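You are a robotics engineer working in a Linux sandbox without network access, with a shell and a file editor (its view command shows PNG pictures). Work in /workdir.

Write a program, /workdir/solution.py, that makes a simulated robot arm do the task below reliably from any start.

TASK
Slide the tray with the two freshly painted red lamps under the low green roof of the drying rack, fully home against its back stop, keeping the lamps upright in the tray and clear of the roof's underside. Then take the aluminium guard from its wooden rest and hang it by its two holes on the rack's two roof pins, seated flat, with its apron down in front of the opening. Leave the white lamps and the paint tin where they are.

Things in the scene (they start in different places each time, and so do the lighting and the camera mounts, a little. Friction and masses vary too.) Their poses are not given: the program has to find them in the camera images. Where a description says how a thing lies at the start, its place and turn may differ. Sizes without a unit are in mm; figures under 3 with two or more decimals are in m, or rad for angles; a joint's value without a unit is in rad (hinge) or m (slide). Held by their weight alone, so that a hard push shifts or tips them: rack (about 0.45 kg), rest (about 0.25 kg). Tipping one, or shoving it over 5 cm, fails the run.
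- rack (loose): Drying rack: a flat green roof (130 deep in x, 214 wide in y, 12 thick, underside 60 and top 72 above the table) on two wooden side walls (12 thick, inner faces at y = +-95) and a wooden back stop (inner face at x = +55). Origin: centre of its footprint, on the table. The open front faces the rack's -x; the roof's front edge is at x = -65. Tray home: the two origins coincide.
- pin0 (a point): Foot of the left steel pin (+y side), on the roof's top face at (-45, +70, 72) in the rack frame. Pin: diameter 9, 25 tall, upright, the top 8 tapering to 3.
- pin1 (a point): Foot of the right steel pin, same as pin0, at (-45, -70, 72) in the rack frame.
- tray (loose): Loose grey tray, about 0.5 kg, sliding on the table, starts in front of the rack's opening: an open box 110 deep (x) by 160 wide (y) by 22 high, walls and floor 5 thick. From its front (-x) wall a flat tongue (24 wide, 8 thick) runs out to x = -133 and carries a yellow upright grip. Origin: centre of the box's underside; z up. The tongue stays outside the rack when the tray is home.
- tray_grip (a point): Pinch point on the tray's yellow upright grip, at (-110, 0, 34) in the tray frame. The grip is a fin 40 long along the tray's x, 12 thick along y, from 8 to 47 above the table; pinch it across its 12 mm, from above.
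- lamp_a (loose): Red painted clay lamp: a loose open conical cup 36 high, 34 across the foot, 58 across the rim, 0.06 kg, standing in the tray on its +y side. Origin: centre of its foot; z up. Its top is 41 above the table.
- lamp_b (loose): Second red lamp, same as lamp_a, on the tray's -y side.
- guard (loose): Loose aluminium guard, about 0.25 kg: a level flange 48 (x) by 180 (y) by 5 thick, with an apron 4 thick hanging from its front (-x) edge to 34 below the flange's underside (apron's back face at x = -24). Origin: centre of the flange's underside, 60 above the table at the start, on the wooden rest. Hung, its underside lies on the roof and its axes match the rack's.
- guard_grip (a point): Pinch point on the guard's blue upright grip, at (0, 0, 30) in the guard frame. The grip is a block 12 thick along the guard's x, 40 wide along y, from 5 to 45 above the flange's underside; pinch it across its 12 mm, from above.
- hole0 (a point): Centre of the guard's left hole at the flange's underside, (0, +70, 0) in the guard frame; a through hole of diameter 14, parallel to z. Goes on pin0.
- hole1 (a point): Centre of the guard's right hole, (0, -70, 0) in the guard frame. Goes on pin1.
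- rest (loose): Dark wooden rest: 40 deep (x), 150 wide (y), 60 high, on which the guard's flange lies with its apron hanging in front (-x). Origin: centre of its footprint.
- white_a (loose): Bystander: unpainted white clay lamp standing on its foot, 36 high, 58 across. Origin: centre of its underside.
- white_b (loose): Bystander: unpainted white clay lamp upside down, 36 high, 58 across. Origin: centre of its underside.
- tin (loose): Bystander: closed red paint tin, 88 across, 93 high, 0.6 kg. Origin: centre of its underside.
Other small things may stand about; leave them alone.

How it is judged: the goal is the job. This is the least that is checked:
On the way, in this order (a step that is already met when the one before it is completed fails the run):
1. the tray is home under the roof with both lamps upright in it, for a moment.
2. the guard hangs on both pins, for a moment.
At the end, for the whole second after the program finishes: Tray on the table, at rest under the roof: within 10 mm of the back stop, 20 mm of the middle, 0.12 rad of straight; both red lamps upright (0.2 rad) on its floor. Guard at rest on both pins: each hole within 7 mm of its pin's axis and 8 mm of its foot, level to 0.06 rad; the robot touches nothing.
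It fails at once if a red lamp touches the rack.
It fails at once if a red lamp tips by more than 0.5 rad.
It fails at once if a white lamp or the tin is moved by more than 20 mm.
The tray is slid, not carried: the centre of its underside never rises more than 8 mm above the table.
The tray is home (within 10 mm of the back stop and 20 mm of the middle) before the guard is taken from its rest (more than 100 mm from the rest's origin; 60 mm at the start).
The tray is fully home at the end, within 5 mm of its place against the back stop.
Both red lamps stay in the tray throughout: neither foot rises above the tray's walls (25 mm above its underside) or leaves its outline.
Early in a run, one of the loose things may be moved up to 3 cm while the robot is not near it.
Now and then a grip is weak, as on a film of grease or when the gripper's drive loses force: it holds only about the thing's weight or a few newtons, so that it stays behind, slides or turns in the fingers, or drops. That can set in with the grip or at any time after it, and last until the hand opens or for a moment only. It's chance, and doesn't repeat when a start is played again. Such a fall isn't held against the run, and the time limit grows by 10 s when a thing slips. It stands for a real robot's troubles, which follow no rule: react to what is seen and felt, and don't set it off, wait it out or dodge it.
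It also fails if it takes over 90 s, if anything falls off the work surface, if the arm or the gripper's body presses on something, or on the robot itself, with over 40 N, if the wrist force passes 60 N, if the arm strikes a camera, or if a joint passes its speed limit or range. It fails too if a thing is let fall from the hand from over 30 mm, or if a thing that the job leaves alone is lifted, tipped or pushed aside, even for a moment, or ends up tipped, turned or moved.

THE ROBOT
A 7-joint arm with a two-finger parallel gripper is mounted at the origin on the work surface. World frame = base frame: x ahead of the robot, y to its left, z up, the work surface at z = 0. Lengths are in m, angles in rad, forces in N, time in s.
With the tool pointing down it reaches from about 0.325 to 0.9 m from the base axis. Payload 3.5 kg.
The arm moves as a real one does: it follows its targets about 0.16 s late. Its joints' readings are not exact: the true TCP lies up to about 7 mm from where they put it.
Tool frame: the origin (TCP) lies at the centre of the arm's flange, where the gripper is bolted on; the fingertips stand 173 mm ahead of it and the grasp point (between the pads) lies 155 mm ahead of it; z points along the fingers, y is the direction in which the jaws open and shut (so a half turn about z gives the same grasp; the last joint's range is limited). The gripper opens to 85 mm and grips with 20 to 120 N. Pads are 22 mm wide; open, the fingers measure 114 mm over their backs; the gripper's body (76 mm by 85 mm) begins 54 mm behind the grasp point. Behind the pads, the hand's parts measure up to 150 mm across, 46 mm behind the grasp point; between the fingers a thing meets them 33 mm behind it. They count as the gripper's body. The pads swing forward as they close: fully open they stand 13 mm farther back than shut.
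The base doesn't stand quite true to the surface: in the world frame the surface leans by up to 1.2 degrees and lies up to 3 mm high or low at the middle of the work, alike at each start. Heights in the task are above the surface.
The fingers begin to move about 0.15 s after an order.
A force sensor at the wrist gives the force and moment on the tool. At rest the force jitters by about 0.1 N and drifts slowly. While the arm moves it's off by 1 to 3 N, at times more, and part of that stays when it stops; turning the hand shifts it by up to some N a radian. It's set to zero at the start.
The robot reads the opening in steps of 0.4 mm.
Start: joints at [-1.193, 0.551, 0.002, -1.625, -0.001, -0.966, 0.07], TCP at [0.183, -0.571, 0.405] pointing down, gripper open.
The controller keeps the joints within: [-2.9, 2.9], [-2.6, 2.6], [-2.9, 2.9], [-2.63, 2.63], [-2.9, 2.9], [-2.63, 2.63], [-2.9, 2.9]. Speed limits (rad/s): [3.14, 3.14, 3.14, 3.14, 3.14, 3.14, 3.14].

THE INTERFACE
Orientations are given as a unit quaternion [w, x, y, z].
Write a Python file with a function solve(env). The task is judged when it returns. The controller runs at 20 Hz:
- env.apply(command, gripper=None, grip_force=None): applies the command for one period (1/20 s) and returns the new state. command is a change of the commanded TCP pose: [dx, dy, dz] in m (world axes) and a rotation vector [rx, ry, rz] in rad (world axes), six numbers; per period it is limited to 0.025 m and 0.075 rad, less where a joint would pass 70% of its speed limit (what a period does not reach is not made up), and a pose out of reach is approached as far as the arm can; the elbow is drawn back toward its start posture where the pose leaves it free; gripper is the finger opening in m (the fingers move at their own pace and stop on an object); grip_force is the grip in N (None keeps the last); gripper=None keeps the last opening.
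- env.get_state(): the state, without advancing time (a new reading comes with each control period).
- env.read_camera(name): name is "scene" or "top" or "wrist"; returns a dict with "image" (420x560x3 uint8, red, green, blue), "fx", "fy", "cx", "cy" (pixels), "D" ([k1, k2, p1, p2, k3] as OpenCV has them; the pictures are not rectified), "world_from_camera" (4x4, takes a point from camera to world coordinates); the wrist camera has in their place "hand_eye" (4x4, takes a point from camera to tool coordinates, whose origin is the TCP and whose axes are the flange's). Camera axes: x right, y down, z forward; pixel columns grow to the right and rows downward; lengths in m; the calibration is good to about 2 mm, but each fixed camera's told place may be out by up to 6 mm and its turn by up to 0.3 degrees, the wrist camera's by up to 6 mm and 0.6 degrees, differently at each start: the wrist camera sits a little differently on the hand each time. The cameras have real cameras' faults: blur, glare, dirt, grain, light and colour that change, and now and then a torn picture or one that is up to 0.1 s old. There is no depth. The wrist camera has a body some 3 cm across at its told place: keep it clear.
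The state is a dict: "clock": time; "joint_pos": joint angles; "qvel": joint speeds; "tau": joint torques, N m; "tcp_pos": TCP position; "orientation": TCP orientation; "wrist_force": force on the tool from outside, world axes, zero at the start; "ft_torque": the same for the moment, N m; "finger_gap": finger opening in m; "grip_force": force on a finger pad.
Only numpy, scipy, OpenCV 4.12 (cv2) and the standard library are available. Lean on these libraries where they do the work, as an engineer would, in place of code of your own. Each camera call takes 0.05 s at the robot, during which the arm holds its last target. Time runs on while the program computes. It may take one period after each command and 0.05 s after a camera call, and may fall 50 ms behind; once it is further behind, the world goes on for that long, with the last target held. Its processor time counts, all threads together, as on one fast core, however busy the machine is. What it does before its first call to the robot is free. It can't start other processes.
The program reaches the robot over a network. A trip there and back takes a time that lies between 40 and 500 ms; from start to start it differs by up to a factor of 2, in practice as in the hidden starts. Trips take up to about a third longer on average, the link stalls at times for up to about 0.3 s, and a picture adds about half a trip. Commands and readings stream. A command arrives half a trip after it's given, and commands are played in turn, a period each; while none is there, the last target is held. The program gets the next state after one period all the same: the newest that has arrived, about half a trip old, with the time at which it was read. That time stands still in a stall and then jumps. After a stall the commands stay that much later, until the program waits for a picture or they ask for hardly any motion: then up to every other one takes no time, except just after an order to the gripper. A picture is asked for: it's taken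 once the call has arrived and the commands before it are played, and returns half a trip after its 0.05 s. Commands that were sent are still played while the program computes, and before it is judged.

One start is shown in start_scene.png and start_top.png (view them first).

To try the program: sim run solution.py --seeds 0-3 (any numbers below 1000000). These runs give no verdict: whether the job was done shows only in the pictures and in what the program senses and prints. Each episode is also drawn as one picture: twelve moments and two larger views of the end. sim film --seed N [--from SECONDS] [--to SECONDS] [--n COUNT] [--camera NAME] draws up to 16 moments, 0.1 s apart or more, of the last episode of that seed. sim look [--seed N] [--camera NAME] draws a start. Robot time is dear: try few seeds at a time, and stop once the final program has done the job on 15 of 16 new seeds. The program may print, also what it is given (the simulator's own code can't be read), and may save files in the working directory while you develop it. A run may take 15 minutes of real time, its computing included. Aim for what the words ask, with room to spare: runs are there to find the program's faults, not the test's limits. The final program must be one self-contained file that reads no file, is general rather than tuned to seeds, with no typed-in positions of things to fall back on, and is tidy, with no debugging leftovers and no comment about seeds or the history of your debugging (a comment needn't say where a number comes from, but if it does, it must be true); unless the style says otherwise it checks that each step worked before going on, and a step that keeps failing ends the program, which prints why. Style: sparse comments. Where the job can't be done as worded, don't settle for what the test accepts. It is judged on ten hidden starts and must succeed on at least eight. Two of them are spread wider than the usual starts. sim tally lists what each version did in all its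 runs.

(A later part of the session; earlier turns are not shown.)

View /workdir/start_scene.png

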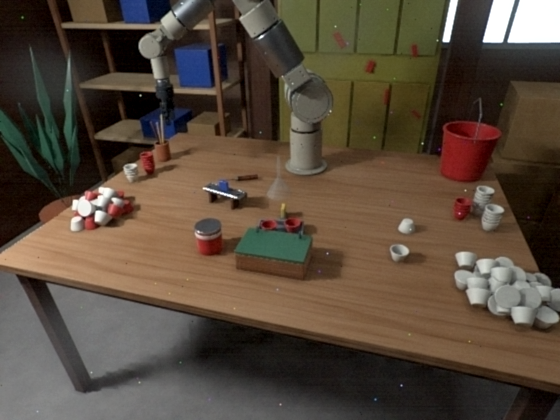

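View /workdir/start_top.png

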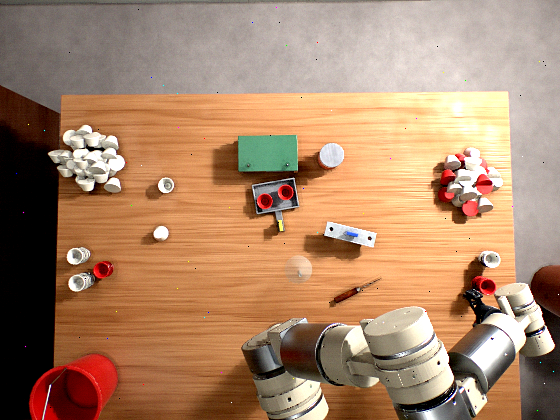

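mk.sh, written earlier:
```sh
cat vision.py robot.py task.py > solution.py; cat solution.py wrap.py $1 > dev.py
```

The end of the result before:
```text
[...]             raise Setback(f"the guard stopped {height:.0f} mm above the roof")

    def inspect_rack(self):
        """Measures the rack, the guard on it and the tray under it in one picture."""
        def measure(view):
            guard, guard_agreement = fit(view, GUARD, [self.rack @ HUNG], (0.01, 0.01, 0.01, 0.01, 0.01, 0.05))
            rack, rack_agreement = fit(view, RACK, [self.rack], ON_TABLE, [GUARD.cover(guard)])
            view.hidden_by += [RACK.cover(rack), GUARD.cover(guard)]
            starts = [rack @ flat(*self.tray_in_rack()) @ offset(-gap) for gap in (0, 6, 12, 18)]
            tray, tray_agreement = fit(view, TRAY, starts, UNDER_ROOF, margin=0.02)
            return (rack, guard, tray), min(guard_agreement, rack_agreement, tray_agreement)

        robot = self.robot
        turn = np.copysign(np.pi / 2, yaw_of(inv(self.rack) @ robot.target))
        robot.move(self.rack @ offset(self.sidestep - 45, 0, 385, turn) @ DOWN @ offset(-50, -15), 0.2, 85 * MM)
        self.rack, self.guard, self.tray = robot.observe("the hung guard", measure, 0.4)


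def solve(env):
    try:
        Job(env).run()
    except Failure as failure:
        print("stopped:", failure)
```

```bash
cd /workdir && sh mk.sh && wc -l solution.py && cat solution.py
```

```text
805 solution.py
"""Slide the tray of painted lamps into the drying rack, then hang the guard on the rack's pins."""
import itertools

import cv2
import numpy as np
from scipy.spatial.transform import Rotation

cv2.setNumThreads(1)
MM = 1e-3


# ---------------------------------------------------------------- poses

def pose(position=(0, 0, 0), rotvec=(0, 0, 0)):
    T = np.eye(4)
    T[:3, :3] = cv2.Rodrigues(np.array(rotvec, float))[0]
    T[:3, 3] = position
    return T


def offset(x=0.0, y=0.0, z=0.0, yaw=0.0):
    """A pose from millimetres and a turn about z."""
    return pose(np.array([x, y, z]) * MM, (0, 0, yaw))


def inv(T):
    return np.linalg.inv(T)


def transform(T, points):
    return points @ T[:3, :3].T + T[:3, 3]


def rotvec_of(T):
    return Rotation.from_matrix(T[:3, :3]).as_rotvec()


def yaw_of(T):
    return np.arctan2(T[1, 0], T[0, 0])


# ---------------------------------------------------------------- shapes

# Colours as (log G/R, log B/G), and how far from that a pixel may stray.
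COLOURS = {"green": (0.45, -0.25, 0.6), "blue": (0.25, 0.6, 0.55), "yellow": (-0.08, -0.65, 0.42),
           "grey": (0.03, 0.03, 0.35)}


def corners(lo, hi):
    return np.array(list(itertools.product(*zip(lo, hi))))


def crosses(eye, points, lo, hi, reach):
    """Which rays from the eye through the points meet the box, within `reach` times their length."""
    ray = points - eye + 1e-12
    a, b = (lo - eye) / ray, (hi - eye) / ray
    enter, leave = np.minimum(a, b).max(1), np.maximum(a, b).min(1)
    return (enter < leave) & (enter < reach) & (leave > 0)


class Shape:
    """Coloured boxes (in mm), with points sampled along their edges and round their holes."""

    def __init__(self, boxes, spacing=4.0, holes=(), only=lambda p: True):
        self.boxes = [(colour, np.array(lo) * MM, np.array(hi) * MM) for colour, lo, hi in boxes]
        rows, axes = [], np.eye(3)
        for colour, lo, hi in self.boxes:
            for k, side_i, side_j in itertools.product(range(3), (-1, 1), (-1, 1)):
                i, j = (k + 1) % 3, (k + 2) % 3
                count = int((hi[k] - lo[k]) / (spacing * MM))
                for along in np.linspace(lo[k], hi[k], count + 2)[1:-1]:
                    p = np.empty(3)
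                    p[k], p[i], p[j] = along, (hi if side_i > 0 else lo)[i], (hi if side_j > 0 else lo)[j]
                    rows.append((p, side_i * axes[i], side_j * axes[j], colour, False))
        for (x, y, radius, thickness), angle in itertools.product(holes, np.arange(20) * np.pi / 10):
            out = np.array([np.cos(angle), np.sin(angle), 0])
            for z, face in ((thickness, axes[2]), (0, -axes[2])):
                rows.append(((np.array([x, y, z]) + radius * out) * MM, face, -out, "grey", True))
        rows = [row for row in rows if only(row[0])]
        self.points, self.face_a, self.face_b, self.colour, self.on_hole = map(np.array, zip(*rows))

    def cover(self, T, margin=3 * MM):
        """The shape at T as something that hides others, with a margin for its blurred border."""
        return T, [(colour, lo - margin, hi + margin) for colour, lo, hi in self.boxes]

    def outline(self, eye):
        """Indices of the edge points that bound a patch of colour when seen from the eye."""
        sight = eye - self.points
        keep = ((sight * self.face_a).sum(1) > 0) != ((sight * self.face_b).sum(1) > 0)
        beside = self.points + 1.0 * MM * (self.face_a + self.face_b)
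        for colour, lo, hi in self.boxes:
            reach = np.where(self.colour == colour, np.inf, 0.99)
            keep &= self.on_hole | ~crosses(eye, beside, lo, hi, reach)
        return np.flatnonzero(keep)


RACK = Shape([("green", (-65, -107, 60), (65, 107, 72))])
TRAY_BOXES = [("grey", (-55, -80, 0), (55, 80, 22)), ("grey", (-133, -12, 0), (-55, 12, 8)),
              ("yellow", (-130, -6, 8), (-90, 6, 47))]
HELD_TRAY = Shape(TRAY_BOXES, spacing=3)
# From above, the grip's end towards the box shows as a dim sliver that would mislead a fit.
TRAY = Shape(TRAY_BOXES, spacing=2.5, only=lambda p: abs(p[0] + 90 * MM) > 0.01 * MM)
GUARD = Shape([("grey", (-28, -90, 0), (24, 90, 5)), ("grey", (-28, -90, -34), (-24, 90, 0)),
               ("blue", (-6, -20, 5), (6, 20, 45))], spacing=3, holes=[(0, 70, 7, 5), (0, -70, 7, 5)])
GUARD_GRIP = Shape([("blue", (-6, -20, 5), (6, 20, 45))])
PAD_TIPS = Shape([("black", (-11, 42.5, 157), (11, 49.5, 160)), ("black", (-11, -49.5, 157), (11, -42.5, 160))],
                 spacing=1.0, only=lambda p: p[2] > 159.9 * MM and p[0] > -7 * MM)


def hand_boxes(gap):
    """Generous boxes round the gripper, in the tool frame: it hides what lies behind them."""
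    half = gap / MM / 2
    boxes = [((-14, half - 2, 100), (14, half + 18, 176)), ((-14, -half - 18, 100), (14, 2 - half, 176)),
             ((-23, -90, 60), (23, 90, 134))]
    return [(None, np.array(lo) * MM, np.array(hi) * MM) for lo, hi in boxes]


# ---------------------------------------------------------------- vision

def chroma(rgb):
    return np.diff(np.log(rgb + 8), axis=-1)


class View:
    """One picture, with where it was taken from."""

    def __init__(self, shot, camera, hidden_by=()):
        self.rgb = cv2.GaussianBlur(shot["image"].astype(np.float32), (0, 0), 0.7)
        self.focal, self.centre = np.array([shot["fx"], shot["fy"]]), np.array([shot["cx"], shot["cy"]])
        self.distortion, self.camera, self.hidden_by = shot["D"], camera, list(hidden_by)

    def project(self, T, points):
        p = transform(inv(self.camera) @ T, points)
        xy = p[:, :2] / np.maximum(p[:, 2:], 1e-3)
        r2 = np.minimum((xy ** 2).sum(1, keepdims=True), 4)
        k1, k2, _, _, k3 = self.distortion
        return xy * (1 + r2 * (k1 + r2 * (k2 + r2 * k3))) * self.focal + self.centre

    def sees(self, T, points, margin=0, also_hidden_by=()):
        pixels = self.project(T, points)
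        seen = ((pixels > margin) & (pixels < np.array(self.rgb.shape[1::-1]) - 1 - margin)).all(1)
        for frame, boxes in [*self.hidden_by, *also_hidden_by]:
            local, eye = transform(inv(frame) @ T, points), transform(inv(frame), self.camera[:3, 3])
            for _, lo, hi in boxes:
                seen &= ~crosses(eye, local, lo, hi, 1)
        return seen

    def sample(self, pixels):
        return cv2.remap(self.rgb, pixels.astype(np.float32), None, cv2.INTER_LINEAR,
                         borderMode=cv2.BORDER_REPLICATE)


def edge_directions(image, floor):
    """Cosine and sine of twice the local edge direction, fading out for slopes under `floor`."""
    dx, dy = (np.atleast_3d(cv2.Sobel(image, cv2.CV_32F, *order)) / 8 for order in ((1, 0), (0, 1)))
    xx, yy, xy = ((a * b).sum(-1) for a, b in ((dx, dx), (dy, dy), (dx, dy)))
    return np.dstack([xx - yy, 2 * xy]) / (xx + yy + floor ** 2)[..., None]


def search(views, shape, guess, radius, turn, cell=2.5 * MM):
    """Coarse pose and its score (about 1 at best): the shape's colour patches are matched against
    plan views, over shifts of `guess` up to `radius` and turns about the vertical up to `turn`."""
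    size = max(np.linalg.norm(corners(lo, hi), axis=1).max() for _, lo, hi in shape.boxes)
    border, pad, span = int(8 * MM / cell), int(size / cell) + 8, int(radius / cell)
    steps = int(turn * size / cell / 2.5)
    turned = [pose(rotvec=(0, 0, a)) @ pose(rotvec=rotvec_of(guess))
              for a in np.linspace(-turn, turn, 2 * steps + 1)]
    axis = np.arange(-pad - span, pad + span + 1) * cell
    grid = np.stack(np.meshgrid(axis, axis, [0.0]), -1).reshape(-1, 3)
    colours = {colour for colour, _, _ in shape.boxes}
    scores = np.zeros((len(turned), 2 * span + 1, 2 * span + 1), np.float32)
    for view, colour in itertools.product(views, colours):
        boxes = [corners(lo, hi) for c, lo, hi in shape.boxes if c == colour]
        height = transform(turned[0], boxes[0])[:, 2].mean()
        plane = pose(guess[:3, 3] + [0, 0, height])
        plan = view.sample(view.project(plane, grid).reshape(len(axis), len(axis), 2))
        *typical, spread = COLOURS[colour]
        likeness = np.clip(1.5 - 1.5 * np.linalg.norm(chroma(plan) - typical, axis=-1) / spread, 0, 1)
        seen = view.sees(plane, grid).reshape(likeness.shape)
        cues = np.where(seen, likeness, 0.5)[..., None]
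        if colour == "grey":  # glare greys the table too, so the outline counts as well
            cues = np.dstack([cues, edge_directions(np.log(plan + 30), 0.06) * seen[..., None]])
        sight = plane[:3, 3] - view.camera[:3, 3]
        for score, R in zip(scores, turned):
            inside = np.zeros((2 * pad + 1, 2 * pad + 1), np.uint8)
            for box in boxes:
                p = transform(R, box)
                flat = (p[:, :2] - np.outer(p[:, 2] - height, sight[:2] / sight[2])) / cell + pad
                cv2.fillConvexPoly(inside, cv2.convexHull(np.int32(flat * 16)), 1, shift=4)
            ring = cv2.dilate(inside, None, iterations=border) - inside
            band = inside - cv2.erode(inside, None, iterations=2 * border)
            outline = edge_directions(np.float32(inside), 0.1)
            template = np.dstack([band / band.sum() - ring / ring.sum(), 2 * outline / (outline ** 2).sum()])
            score += cv2.matchTemplate(np.float32(cues), np.float32(template[..., :cues.shape[2]]), cv2.TM_CCORR)
    k, row, column = np.unravel_index(scores.argmax(), scores.shape)
    found = pose(guess[:3, 3] + [(column - span) * cell, (row - span) * cell, 0]) @ turned[k]
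    return found, scores.max() / len(colours)


def find_edges(view, shape, T, reach, hidden_by):
    """For each visible outline point: the point, its outward normal in the picture, the colour edge
    found within `reach` pixels along that normal, and whether that edge is a clear one."""
    index = shape.outline(transform(inv(T), view.camera[:3, 3]))
    index = index[view.sees(T, shape.points[index], 6, hidden_by)]
    if len(index) < 12:
        return None
    points, a, b = shape.points[index], shape.face_a[index], shape.face_b[index]
    pixels = view.project(T, points)
    tangent = view.project(T, points + MM * np.cross(a, b)) - pixels
    tangent /= np.linalg.norm(tangent, axis=1, keepdims=True) + 1e-9
    normal = tangent[:, ::-1] * [1, -1]
    normal *= np.sign(((view.project(T, points + MM * (a + b)) - pixels) * normal).sum(1, keepdims=True))
    along = np.arange(-reach - 4, reach + 4.1, 0.5)
    line = pixels[:, None] + along[:, None] * normal[:, None]
    profile = sum(view.sample(line + side * tangent[:, None]) for side in (-1, 0, 1)) / 3

    hue, brightness = chroma(profile), np.log(profile.mean(-1) + 60)
    unlike = np.empty_like(brightness)
    for colour in set(shape.colour[index]):
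        rows = shape.colour[index] == colour
        if colour == "black":
            unlike[rows] = 4 * brightness[rows]
            continue
        # Glare bleaches colours, so the part's own hue and its contrast are taken from the picture.
        *typical, spread = COLOURS[colour]
        stray = np.linalg.norm(hue[rows] - typical, axis=-1)
        near = stray <= np.clip(np.quantile(stray, 0.25), 0.5 * spread, 1.1 * spread)
        own = np.median(hue[rows][near], axis=0) if near.any() else typical
        apart = np.linalg.norm(hue[rows] - own, axis=-1)
        unlike[rows] = np.minimum(apart / np.clip(apart[:, -1:], 0.15, spread), 1.2)
    rise = unlike[:, 12:-4] - unlike[:, 4:-12]
    rise += 0.22 * np.tanh(np.abs(brightness[:, 11:-5] - brightness[:, 5:-11]) / 0.05)
    at = (rise * (1 - 0.3 * (along[8:-8] / reach) ** 2)).argmax(1)
    rows = np.arange(len(index))
    clear = rise[rows, at] > 0.21

    # Hue picks the edge; the mixing of the colours on its two sides places it.
    # The roof's bevel is dark, so there only red against green counts.
    window = profile[rows[:, None], at[:, None] + np.arange(3, 14)]
    contrast = np.where((shape.colour[index] == "green")[:, None], [1, -1, 0], window[:, -1] - window[:, 0])
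    slope = np.maximum(np.einsum("nsc,nc->ns", np.diff(window, axis=1), contrast), 0) ** 3
    shift = along[at + 8] + slope @ np.arange(-2.25, 2.3, 0.5) / (slope.sum(1) + 1e-9)
    return points, normal, pixels + shift[:, None] * normal, clear


def refine(view, shape, start, sigma, hidden_by, reaches):
    """Robust Gauss-Newton fit of the outline to the edges. Returns the pose and which points agree."""
    def moved(x):
        return start @ pose(x[:3], x[3:])

    def misfit(x):
        return ((view.project(moved(x), points) - target) * normal).sum(1)

    x, stiffness = np.zeros(6), np.diag(np.array(sigma, float) ** -2)
    for reach in reaches:
        edges = find_edges(view, shape, moved(x), reach, hidden_by)
        if edges is None:
            return start, np.zeros(1, bool)
        points, normal, target, clear = edges
        residual = misfit(x)
        jacobian = np.stack([(misfit(x + 1e-5 * e) - residual) / 1e-5 for e in np.eye(6)], 1)
        for scale in (0.6, 0.4, 0.25, 0.25):
            weighted = jacobian.T * clear / (1 + (residual / (scale * reach)) ** 2) ** 2
            step = -np.linalg.solve(weighted @ jacobian + stiffness, weighted @ residual + stiffness @ x)
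            x, residual = x + step, residual + jacobian @ step
    return moved(x), clear & (np.abs(residual) < 1.2)


def fit(view, shape, starts, sigma, hidden_by=(), reaches=(8, 5, 3, 2), margin=0.1):
    """The best supported pose near any of the `starts`, and the share of its outline that agrees.
    `sigma` is how far it may move from its start, along and about the shape's own axes.
    The first start's pose stands unless another is better by `margin`."""
    fits = [refine(view, shape, start, sigma, hidden_by, reaches) for start in starts]
    support = np.array([agrees.sum() - 0.5 * (~agrees).sum() for _, agrees in fits])
    support[0] += margin * len(fits[0][1])
    found, agrees = fits[support.argmax()]
    return found, agrees.mean()


def roof_shift(before, after, rack):
    """By how many pixels the roof has moved between two pictures from one fixed camera."""
    reach = 14
    outline = before.project(rack, RACK.points)
    (u0, v0), (u1, v1) = np.maximum(outline.min(0) - 6, reach).astype(int), (outline.max(0) + 6).astype(int)
    was, now = (np.clip(chroma(view.rgb)[..., 0], 0.03, 0.3) for view in (before, after))
    match = cv2.matchTemplate(now[v0 - reach:v1 + reach, u0 - reach:u1 + reach], was[v0:v1, u0:u1],
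                              cv2.TM_CCOEFF_NORMED)
    _, best, _, place = cv2.minMaxLoc(match)
    return np.linalg.norm(np.array(place) - reach) if best > 0.8 else 0.0


def place_camera(shot):
    """The wrist camera's true place on the hand, from where it sees the open pads."""
    starts = [offset(x, y) for x in (0, -5, 5) for y in (0, -4, 4)]
    pads, agreement = fit(View(shot, shot["hand_eye"]), PAD_TIPS, starts, [10 * MM] * 3 + [1e-5] * 3, margin=0)
    return inv(pads) @ shot["hand_eye"], agreement


# ---------------------------------------------------------------- robot
< truncated lines 301-500 >
...      robot = self.robot
        views = [robot.fixed_view(name) for name in ("top", "scene")]
        robot.rise_to(TRAVEL_HEIGHT)
        robot.move(offset(y=self.sidestep) @ LOOKOUT, opening=70 * MM)
        robot.settle()
        views.append(robot.wrist_view())
        rack, rack_score = search(views, RACK, WORKSPACE, 0.5, np.pi / 2, 5 * MM)
        guard, guard_score = search(views, GUARD_GRIP, WORKSPACE @ offset(z=REST_HEIGHT), 0.55, np.pi / 2, 5 * MM)
        if rack_score < 0.3 or guard_score < 0.12:
            raise Setback("the cameras do not show the rack and the guard")
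        return rack, guard

    def close_on(self, what, grasp):
        robot, free = self.robot, self.robot.force
        robot.move(grasp @ offset(z=-42), 0.12)
        reached = robot.move(grasp, 0.04, stop=lambda: np.linalg.norm(robot.force - free) > 10)
        self.free_force = robot.settle()
        if not reached or np.linalg.norm(self.free_force - free) > 8:
            robot.move(robot.target @ offset(z=-45), 0.1)
            raise Setback(f"the fingers met something on the way to the {what}")
        if not robot.pinch(GRIP_FORCE):
            robot.release()
            raise Setback(f"the fingers missed the {what}'s grip")

    # The tray

    def covers(self):
        """What may hide the tray: the roof, and the guard once it is hung."""
        return [RACK.cover(self.rack)] + ([] if self.guard is None else [GUARD.cover(self.guard)])

    def rack_has_moved(self):
        return all(roof_shift(self.earlier_scene, self.robot.fixed_view("scene"), self.rack) > 1.9 for _ in range(2))

    def tray_in_rack(self):
        return planar(inv(self.rack) @ self.tray)

    def tray_is_home(self):
        x, y, yaw = self.tray_in_rack()
        return x > -3 * MM and abs(y) < 14 * MM and abs(yaw) < 0.08

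    def stow_tray(self):
        self.inspect_tray()
        if not self.tray_is_home():
            self.push_tray()
            self.inspect_tray()
        if not self.tray_is_home():
            raise Setback("the tray is not home")

    def recheck_tray(self):
        if not self.tray_is_home():
            self.push_tray()
            self.inspect_rack()
            if not self.guard_is_hung():
                raise Failure("the guard has come off its pins")
        if not self.tray_is_home():
            raise Setback("the tray is not home")

    def inspect_tray(self):
        """Measures the rack and the tray in one picture."""
        def measure(view):
            rack, _ = search([view], RACK, self.rack, 55 * MM, 0.3)
            rack, rack_agreement = fit(view, RACK, [rack], ON_TABLE)
            view.hidden_by.append(RACK.cover(rack))
            if self.tray is None:
                guesses = [search([view], TRAY, rack @ offset(-165), 115 * MM, 0.8)[0]]
            else:
                guesses = [self.tray, search([view], TRAY, self.tray, 45 * MM, 0.2 if outside > 50 else 0.03)[0]]
            starts = [rack @ flat(*planar(inv(rack) @ guess)) for guess in guesses]
            sigma = ON_KNOWN_PLANE if outside > 50 else UNDER_ROOF
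            tray, tray_agreement = fit(view, TRAY, starts, sigma, margin=0.02)
            return (rack, tray), min(rack_agreement, tray_agreement)

        outside = 160 if self.tray is None else -self.tray_in_rack()[0] / MM
        viewpoint = offset(-120 - 0.35 * outside, self.sidestep, 350 + 0.35 * outside)
        self.robot.move(self.rack @ viewpoint @ DOWN, opening=70 * MM)
        if outside > 100:
            self.earlier_scene = self.robot.fixed_view("scene")
        self.rack, self.tray = self.robot.observe("the rack or the tray", measure, 0.5)

    def push_tray(self):
        def measure(view):
            view.hidden_by += self.covers()
            tray, _ = search([view], TRAY, self.tray, 40 * MM, 0.15)
            return fit(view, TRAY, [self.tray, tray], (0.01, 0.01, 1.5 * MM, 0.001, 0.001, 0.05), margin=0.02)

        robot = self.robot
        robot.move(self.tray @ offset(z=75) @ TRAY_GRASP, 0.2, opening=32 * MM)
        before, self.tray = self.tray, robot.observe("the tray", measure, 0.45)
        if self.guard is not None:
            # The hung guard hides the roof's edge, so the rack is placed by where it was seen from the tray.
            self.rack = self.tray @ inv(before) @ self.rack
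        try:
            self.close_on("tray", self.tray @ TRAY_GRASP)
            self.slide_tray()
        finally:
            robot.release()
            robot.rise_to(self.rack[2, 3] + 0.265)

    def slide_tray(self):
        """Slides the tray home in short strides, checking after each that it has come along."""
        robot = self.robot
        in_hand = inv(robot.hand) @ self.tray

        def measure(view):
            if self.tray_in_rack()[0] > -25 * MM and self.guard is None:
                rack, agreement = fit(view, RACK, [self.rack @ offset(x) for x in (0, -4, 4, -8, 8)],
                                      (3 * MM, 0.1 * MM, 0.1 * MM, 1e-4, 1e-4, 0.02))
                if agreement > 0.6:
                    self.rack = rack
            view.hidden_by += self.covers()
            starts = [robot.hand @ in_hand @ offset(-lag) for lag in (0, -5, 5, 10, 15, 20, 25, 30)]
            sigma = (3 * MM, 3 * MM, 0.3 * MM, 0.001, 0.001, 0.03)
            unslipped = fit(view, HELD_TRAY, starts[:1], sigma)
            return unslipped if unslipped[1] > 0.8 else fit(view, HELD_TRAY, starts, sigma)

        pushes = 0
        for stride in range(18):
            try:
                self.tray = robot.observe("the held tray", measure, 0.4, in_contact=True)
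            except Setback:
                # Nearly home, the roof hides most of the tray; it is inspected after letting go.
                if self.tray_in_rack()[0] < -35 * MM:
                    raise
                self.tray = robot.hand @ in_hand
            in_hand, now = inv(robot.hand) @ self.tray, self.tray_in_rack()
            if stride == 0:
                first_in_hand = in_hand
            slip = inv(TRAY_GRASP) @ inv(in_hand) @ first_in_hand @ TRAY_GRASP
            if not robot.holding or np.hypot(*slip[:2, 3]) > 6 * MM:
                raise Setback("the tray slipped in the fingers")
            if pushes > 1 or (pushes and now[0] > -1.5 * MM):
                return
            if now[0] < -115 * MM and self.rack_has_moved():
                raise Setback("the rack has moved")

            goal = next_stride(now)
            pushes += goal[0] > 0
            # A light pressure keeps the tray on the table, whichever way that leans.
            ease = np.clip(0.06 * (robot.force[2] - self.free_force[2] - 2), -0.5, 1.0)
            change = self.rack @ offset(z=ease) @ flat(*goal) @ inv(flat(*now)) @ inv(self.rack)
            unhindered = robot.move(change @ robot.target, 0.012 if pushes else 0.045,
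                                    stop=lambda: np.linalg.norm(robot.force - self.free_force) > 30)
            self.tray = robot.target @ in_hand
            if not unhindered:
                raise Setback("the tray ran into something")
        raise Setback("the tray does not follow the hand")

    # The guard

    def hole_errors(self):
        """Each hole's offset from its pin's foot, in mm."""
        return (transform(inv(self.rack @ HUNG) @ self.guard, HOLES) - HOLES) / MM

    def guard_is_hung(self):
        errors = self.hole_errors()
        return np.hypot(errors[:, 0], errors[:, 1]).max() < 5.5 and errors[:, 2].max() < 8

    def hang_guard(self):
        if not self.robot.holding:
            self.find_guard()
            if not self.guard_is_hung():
                self.pick_guard()
        if self.robot.holding:
            self.carry_guard()
            self.lower_guard()
            self.let_go()
        self.inspect_rack()
        if not self.guard_is_hung():
            raise Setback("the guard is not seated on both pins")

    def let_go(self):
        self.guard_hint = self.guard
        self.robot.release()
        self.robot.move(self.robot.target @ offset(z=-45), 0.1)

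    def find_guard(self):
        """Finds the guard on its rest at first, and later wherever it was left or has fallen."""
        robot, table = self.robot, self.rack[2, 3]
        x, y = (self.survey()[1] if self.guard_hint is None else self.guard_hint)[:2, 3]
        self.guard_hint = None
        lies, radius, sigma, least = [offset(z=REST_HEIGHT)], 70 * MM, ON_TABLE, 0.55
        if self.guard is not None:
            lies += [offset(z=ROOF), offset(z=ROOF + PIN_HEIGHT), LEANING, offset(z=ROOF) @ LEANING, *OVERTURNED]
            radius, sigma, least = 130 * MM, ANY_WAY, 0.72

        def measure(view):
            grip, _ = search([view], GUARD_GRIP, pose((x, y, table + 45 * MM)), radius, np.pi / 2, 3 * MM)
            starts = []
            for lie in lies:
                guess = pose((*grip[:2, 3], table)) @ lie
                level = lie[2, 2] > 0.99
                found, _ = search([view], GUARD, guess, 45 * MM, np.pi / 2 if level else np.pi, 3 * MM)
                starts += [found, found @ offset(-4, yaw=np.pi)] if level else [found]
            return fit(view, GUARD, starts, sigma, margin=0.15)

        robot.rise_to(TRAVEL_HEIGHT)
        robot.move(pose((x, y, TRAVEL_HEIGHT)) @ offset(self.sidestep, 40, 30, -np.pi / 2) @ DOWN, opening=70 * MM)
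        self.guard = self.guard_hint = robot.observe("the guard", measure, least)

    def pick_guard(self):
        robot = self.robot
        if self.guard[2, 2] < np.cos(0.9):
            raise Failure("the guard has fallen over, and its grip cannot be pinched from above")
        twists = [max(abs(twist_of(T @ grasp)) for T in (self.guard, self.rack @ HUNG)) for grasp in GUARD_GRASPS]
        grasp = GUARD_GRASPS[0 if twists[0] < max(twists[1], 2.35) else 1]
        sigma = ANY_WAY
        if self.guard[2, 2] > np.cos(0.06):
            self.guard, sigma = pose(self.guard[:3, 3], (0, 0, yaw_of(self.guard))), ON_TABLE
        above = self.guard @ offset(z=70) @ grasp
        if abs(twist_of(above) - twist_of(robot.target)) > 1.2:
            robot.move(pose((0, 0, TRAVEL_HEIGHT - above[2, 3])) @ above)
        robot.move(above, 0.2, opening=34 * MM)
        self.guard = robot.observe("the guard", lambda view: fit(view, GUARD, [self.guard], sigma), 0.5)
        self.close_on("guard", self.guard @ grasp)
        self.guard_in_hand = inv(robot.hand) @ self.guard

        lying = self.guard
        self.bring_guard(offset(z=10) @ lying, 0.03)
        if self.watch_guard() > 4 * MM:
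            self.bring_guard(lying, 0.02)
            self.let_go()
            raise Setback("the guard slipped in the fingers as it was lifted")

    def watch_guard(self, rack_sigma=None):
        """Measures the guard in the hand and, if asked, the rack in the same picture.
        Returns how far the guard has slipped since it was last measured."""
        def measure(view):
            expected = robot.hand @ self.guard_in_hand
            starts = [expected @ offset(z=-drop) for drop in range(0, 33, 8)]
            guard, agreement = fit(view, GUARD, starts, (1 * MM, 5 * MM, 4 * MM, 0.15, 0.005, 0.02))
            slip = inv(expected) @ guard
            if np.linalg.norm(rotvec_of(slip)) < 0.05:
                guard, agreement = fit(view, GUARD, [expected @ pose(slip[:3, 3])],
                                       (1 * MM, 2 * MM, 2 * MM, 0.002, 0.002, 0.02), reaches=(3, 2))
            if rack_sigma is None:
                return (guard, self.rack), agreement
            rack, rack_agreement = fit(view, RACK, [self.rack], rack_sigma, [GUARD.cover(guard, 1.5 * MM)],
                                       reaches=(12, 8, 5, 3, 2))
            return (guard, rack), min(agreement, rack_agreement)

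        robot, before = self.robot, self.guard_in_hand
        try:
            guard, rack = robot.observe("the held guard", measure, 0.45)
        finally:
            self.check_grip()
        self.guard, self.rack = guard, rack
        self.guard_in_hand = inv(robot.hand) @ self.guard
        return np.linalg.norm((self.guard_in_hand - before)[:3, 3])

    def bring_guard(self, goal, speed, stop=lambda: False):
        robot = self.robot
        arrived = robot.move(goal @ inv(self.guard_in_hand), speed, stop=lambda: stop() or not robot.holding)
        self.check_grip()
        return arrived

    def check_grip(self):
        if not self.robot.holding:
            self.guard_hint = self.robot.hand @ self.guard_in_hand
            self.robot.release()
            raise Setback("the guard slipped out of the fingers")

    def carry_guard(self):
        guard = self.robot.target @ self.guard_in_hand
        self.bring_guard(offset(z=CARRY_HEIGHT - (inv(self.rack) @ guard)[2, 3] / MM) @ guard, 0.1)
        self.bring_guard(self.rack @ offset(0, 0, CARRY_HEIGHT), 0.18)
        self.watch_guard(ON_TABLE)

    def lower_guard(self):
        def above_pins(height):
            """Aims a little to the front, which keeps the apron off the roof's edge."""
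            return self.rack @ HUNG @ offset(-0.8, 0, height)

        robot = self.robot
        self.bring_guard(above_pins(CARRY_HEIGHT - ROOF), 0.08)
        self.bring_guard(above_pins(PIN_HEIGHT + 7), 0.06)
        self.watch_guard((2 * MM, 2 * MM, 0.3 * MM, 0.001, 0.001, 0.01))
        free = robot.force[2]
        for height, speed, limit in ((PIN_HEIGHT + 4, 0.02, 5), (14, 0.01, 5), (5, 0.02, 5), (-4, 0.003, 2.5)):
            if not self.bring_guard(above_pins(height), speed, stop=lambda: robot.force[2] - free > limit):
                break
        robot.settle()
        self.guard = robot.hand @ self.guard_in_hand
        height = self.hole_errors()[:, 2].mean()
        if height > 10:
            raise Setback(f"the guard stopped {height:.0f} mm above the roof")

    def inspect_rack(self):
        """Measures the rack, the guard on it and the tray under it in one picture."""
        def measure(view):
            guard, guard_agreement = fit(view, GUARD, [self.rack @ HUNG], (0.01, 0.01, 0.01, 0.01, 0.01, 0.05))
            rack, rack_agreement = fit(view, RACK, [self.rack], ON_TABLE, [GUARD.cover(guard)])
            view.hidden_by += [RACK.cover(rack), GUARD.cover(guard)]
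            starts = [rack @ flat(*self.tray_in_rack()) @ offset(-gap) for gap in (0, 6, 12, 18)]
            tray, tray_agreement = fit(view, TRAY, starts, UNDER_ROOF, margin=0.02)
            return (rack, guard, tray), min(guard_agreement, rack_agreement, tray_agreement)

        robot = self.robot
        turn = np.copysign(np.pi / 2, yaw_of(inv(self.rack) @ robot.target))
        robot.move(self.rack @ offset(self.sidestep - 45, 0, 385, turn) @ DOWN @ offset(-50, -15), 0.2, 85 * MM)
        self.rack, self.guard, self.tray = robot.observe("the hung guard", measure, 0.4)


def solve(env):
    try:
        Job(env).run()
    except Failure as failure:
        print("stopped:", failure)
```

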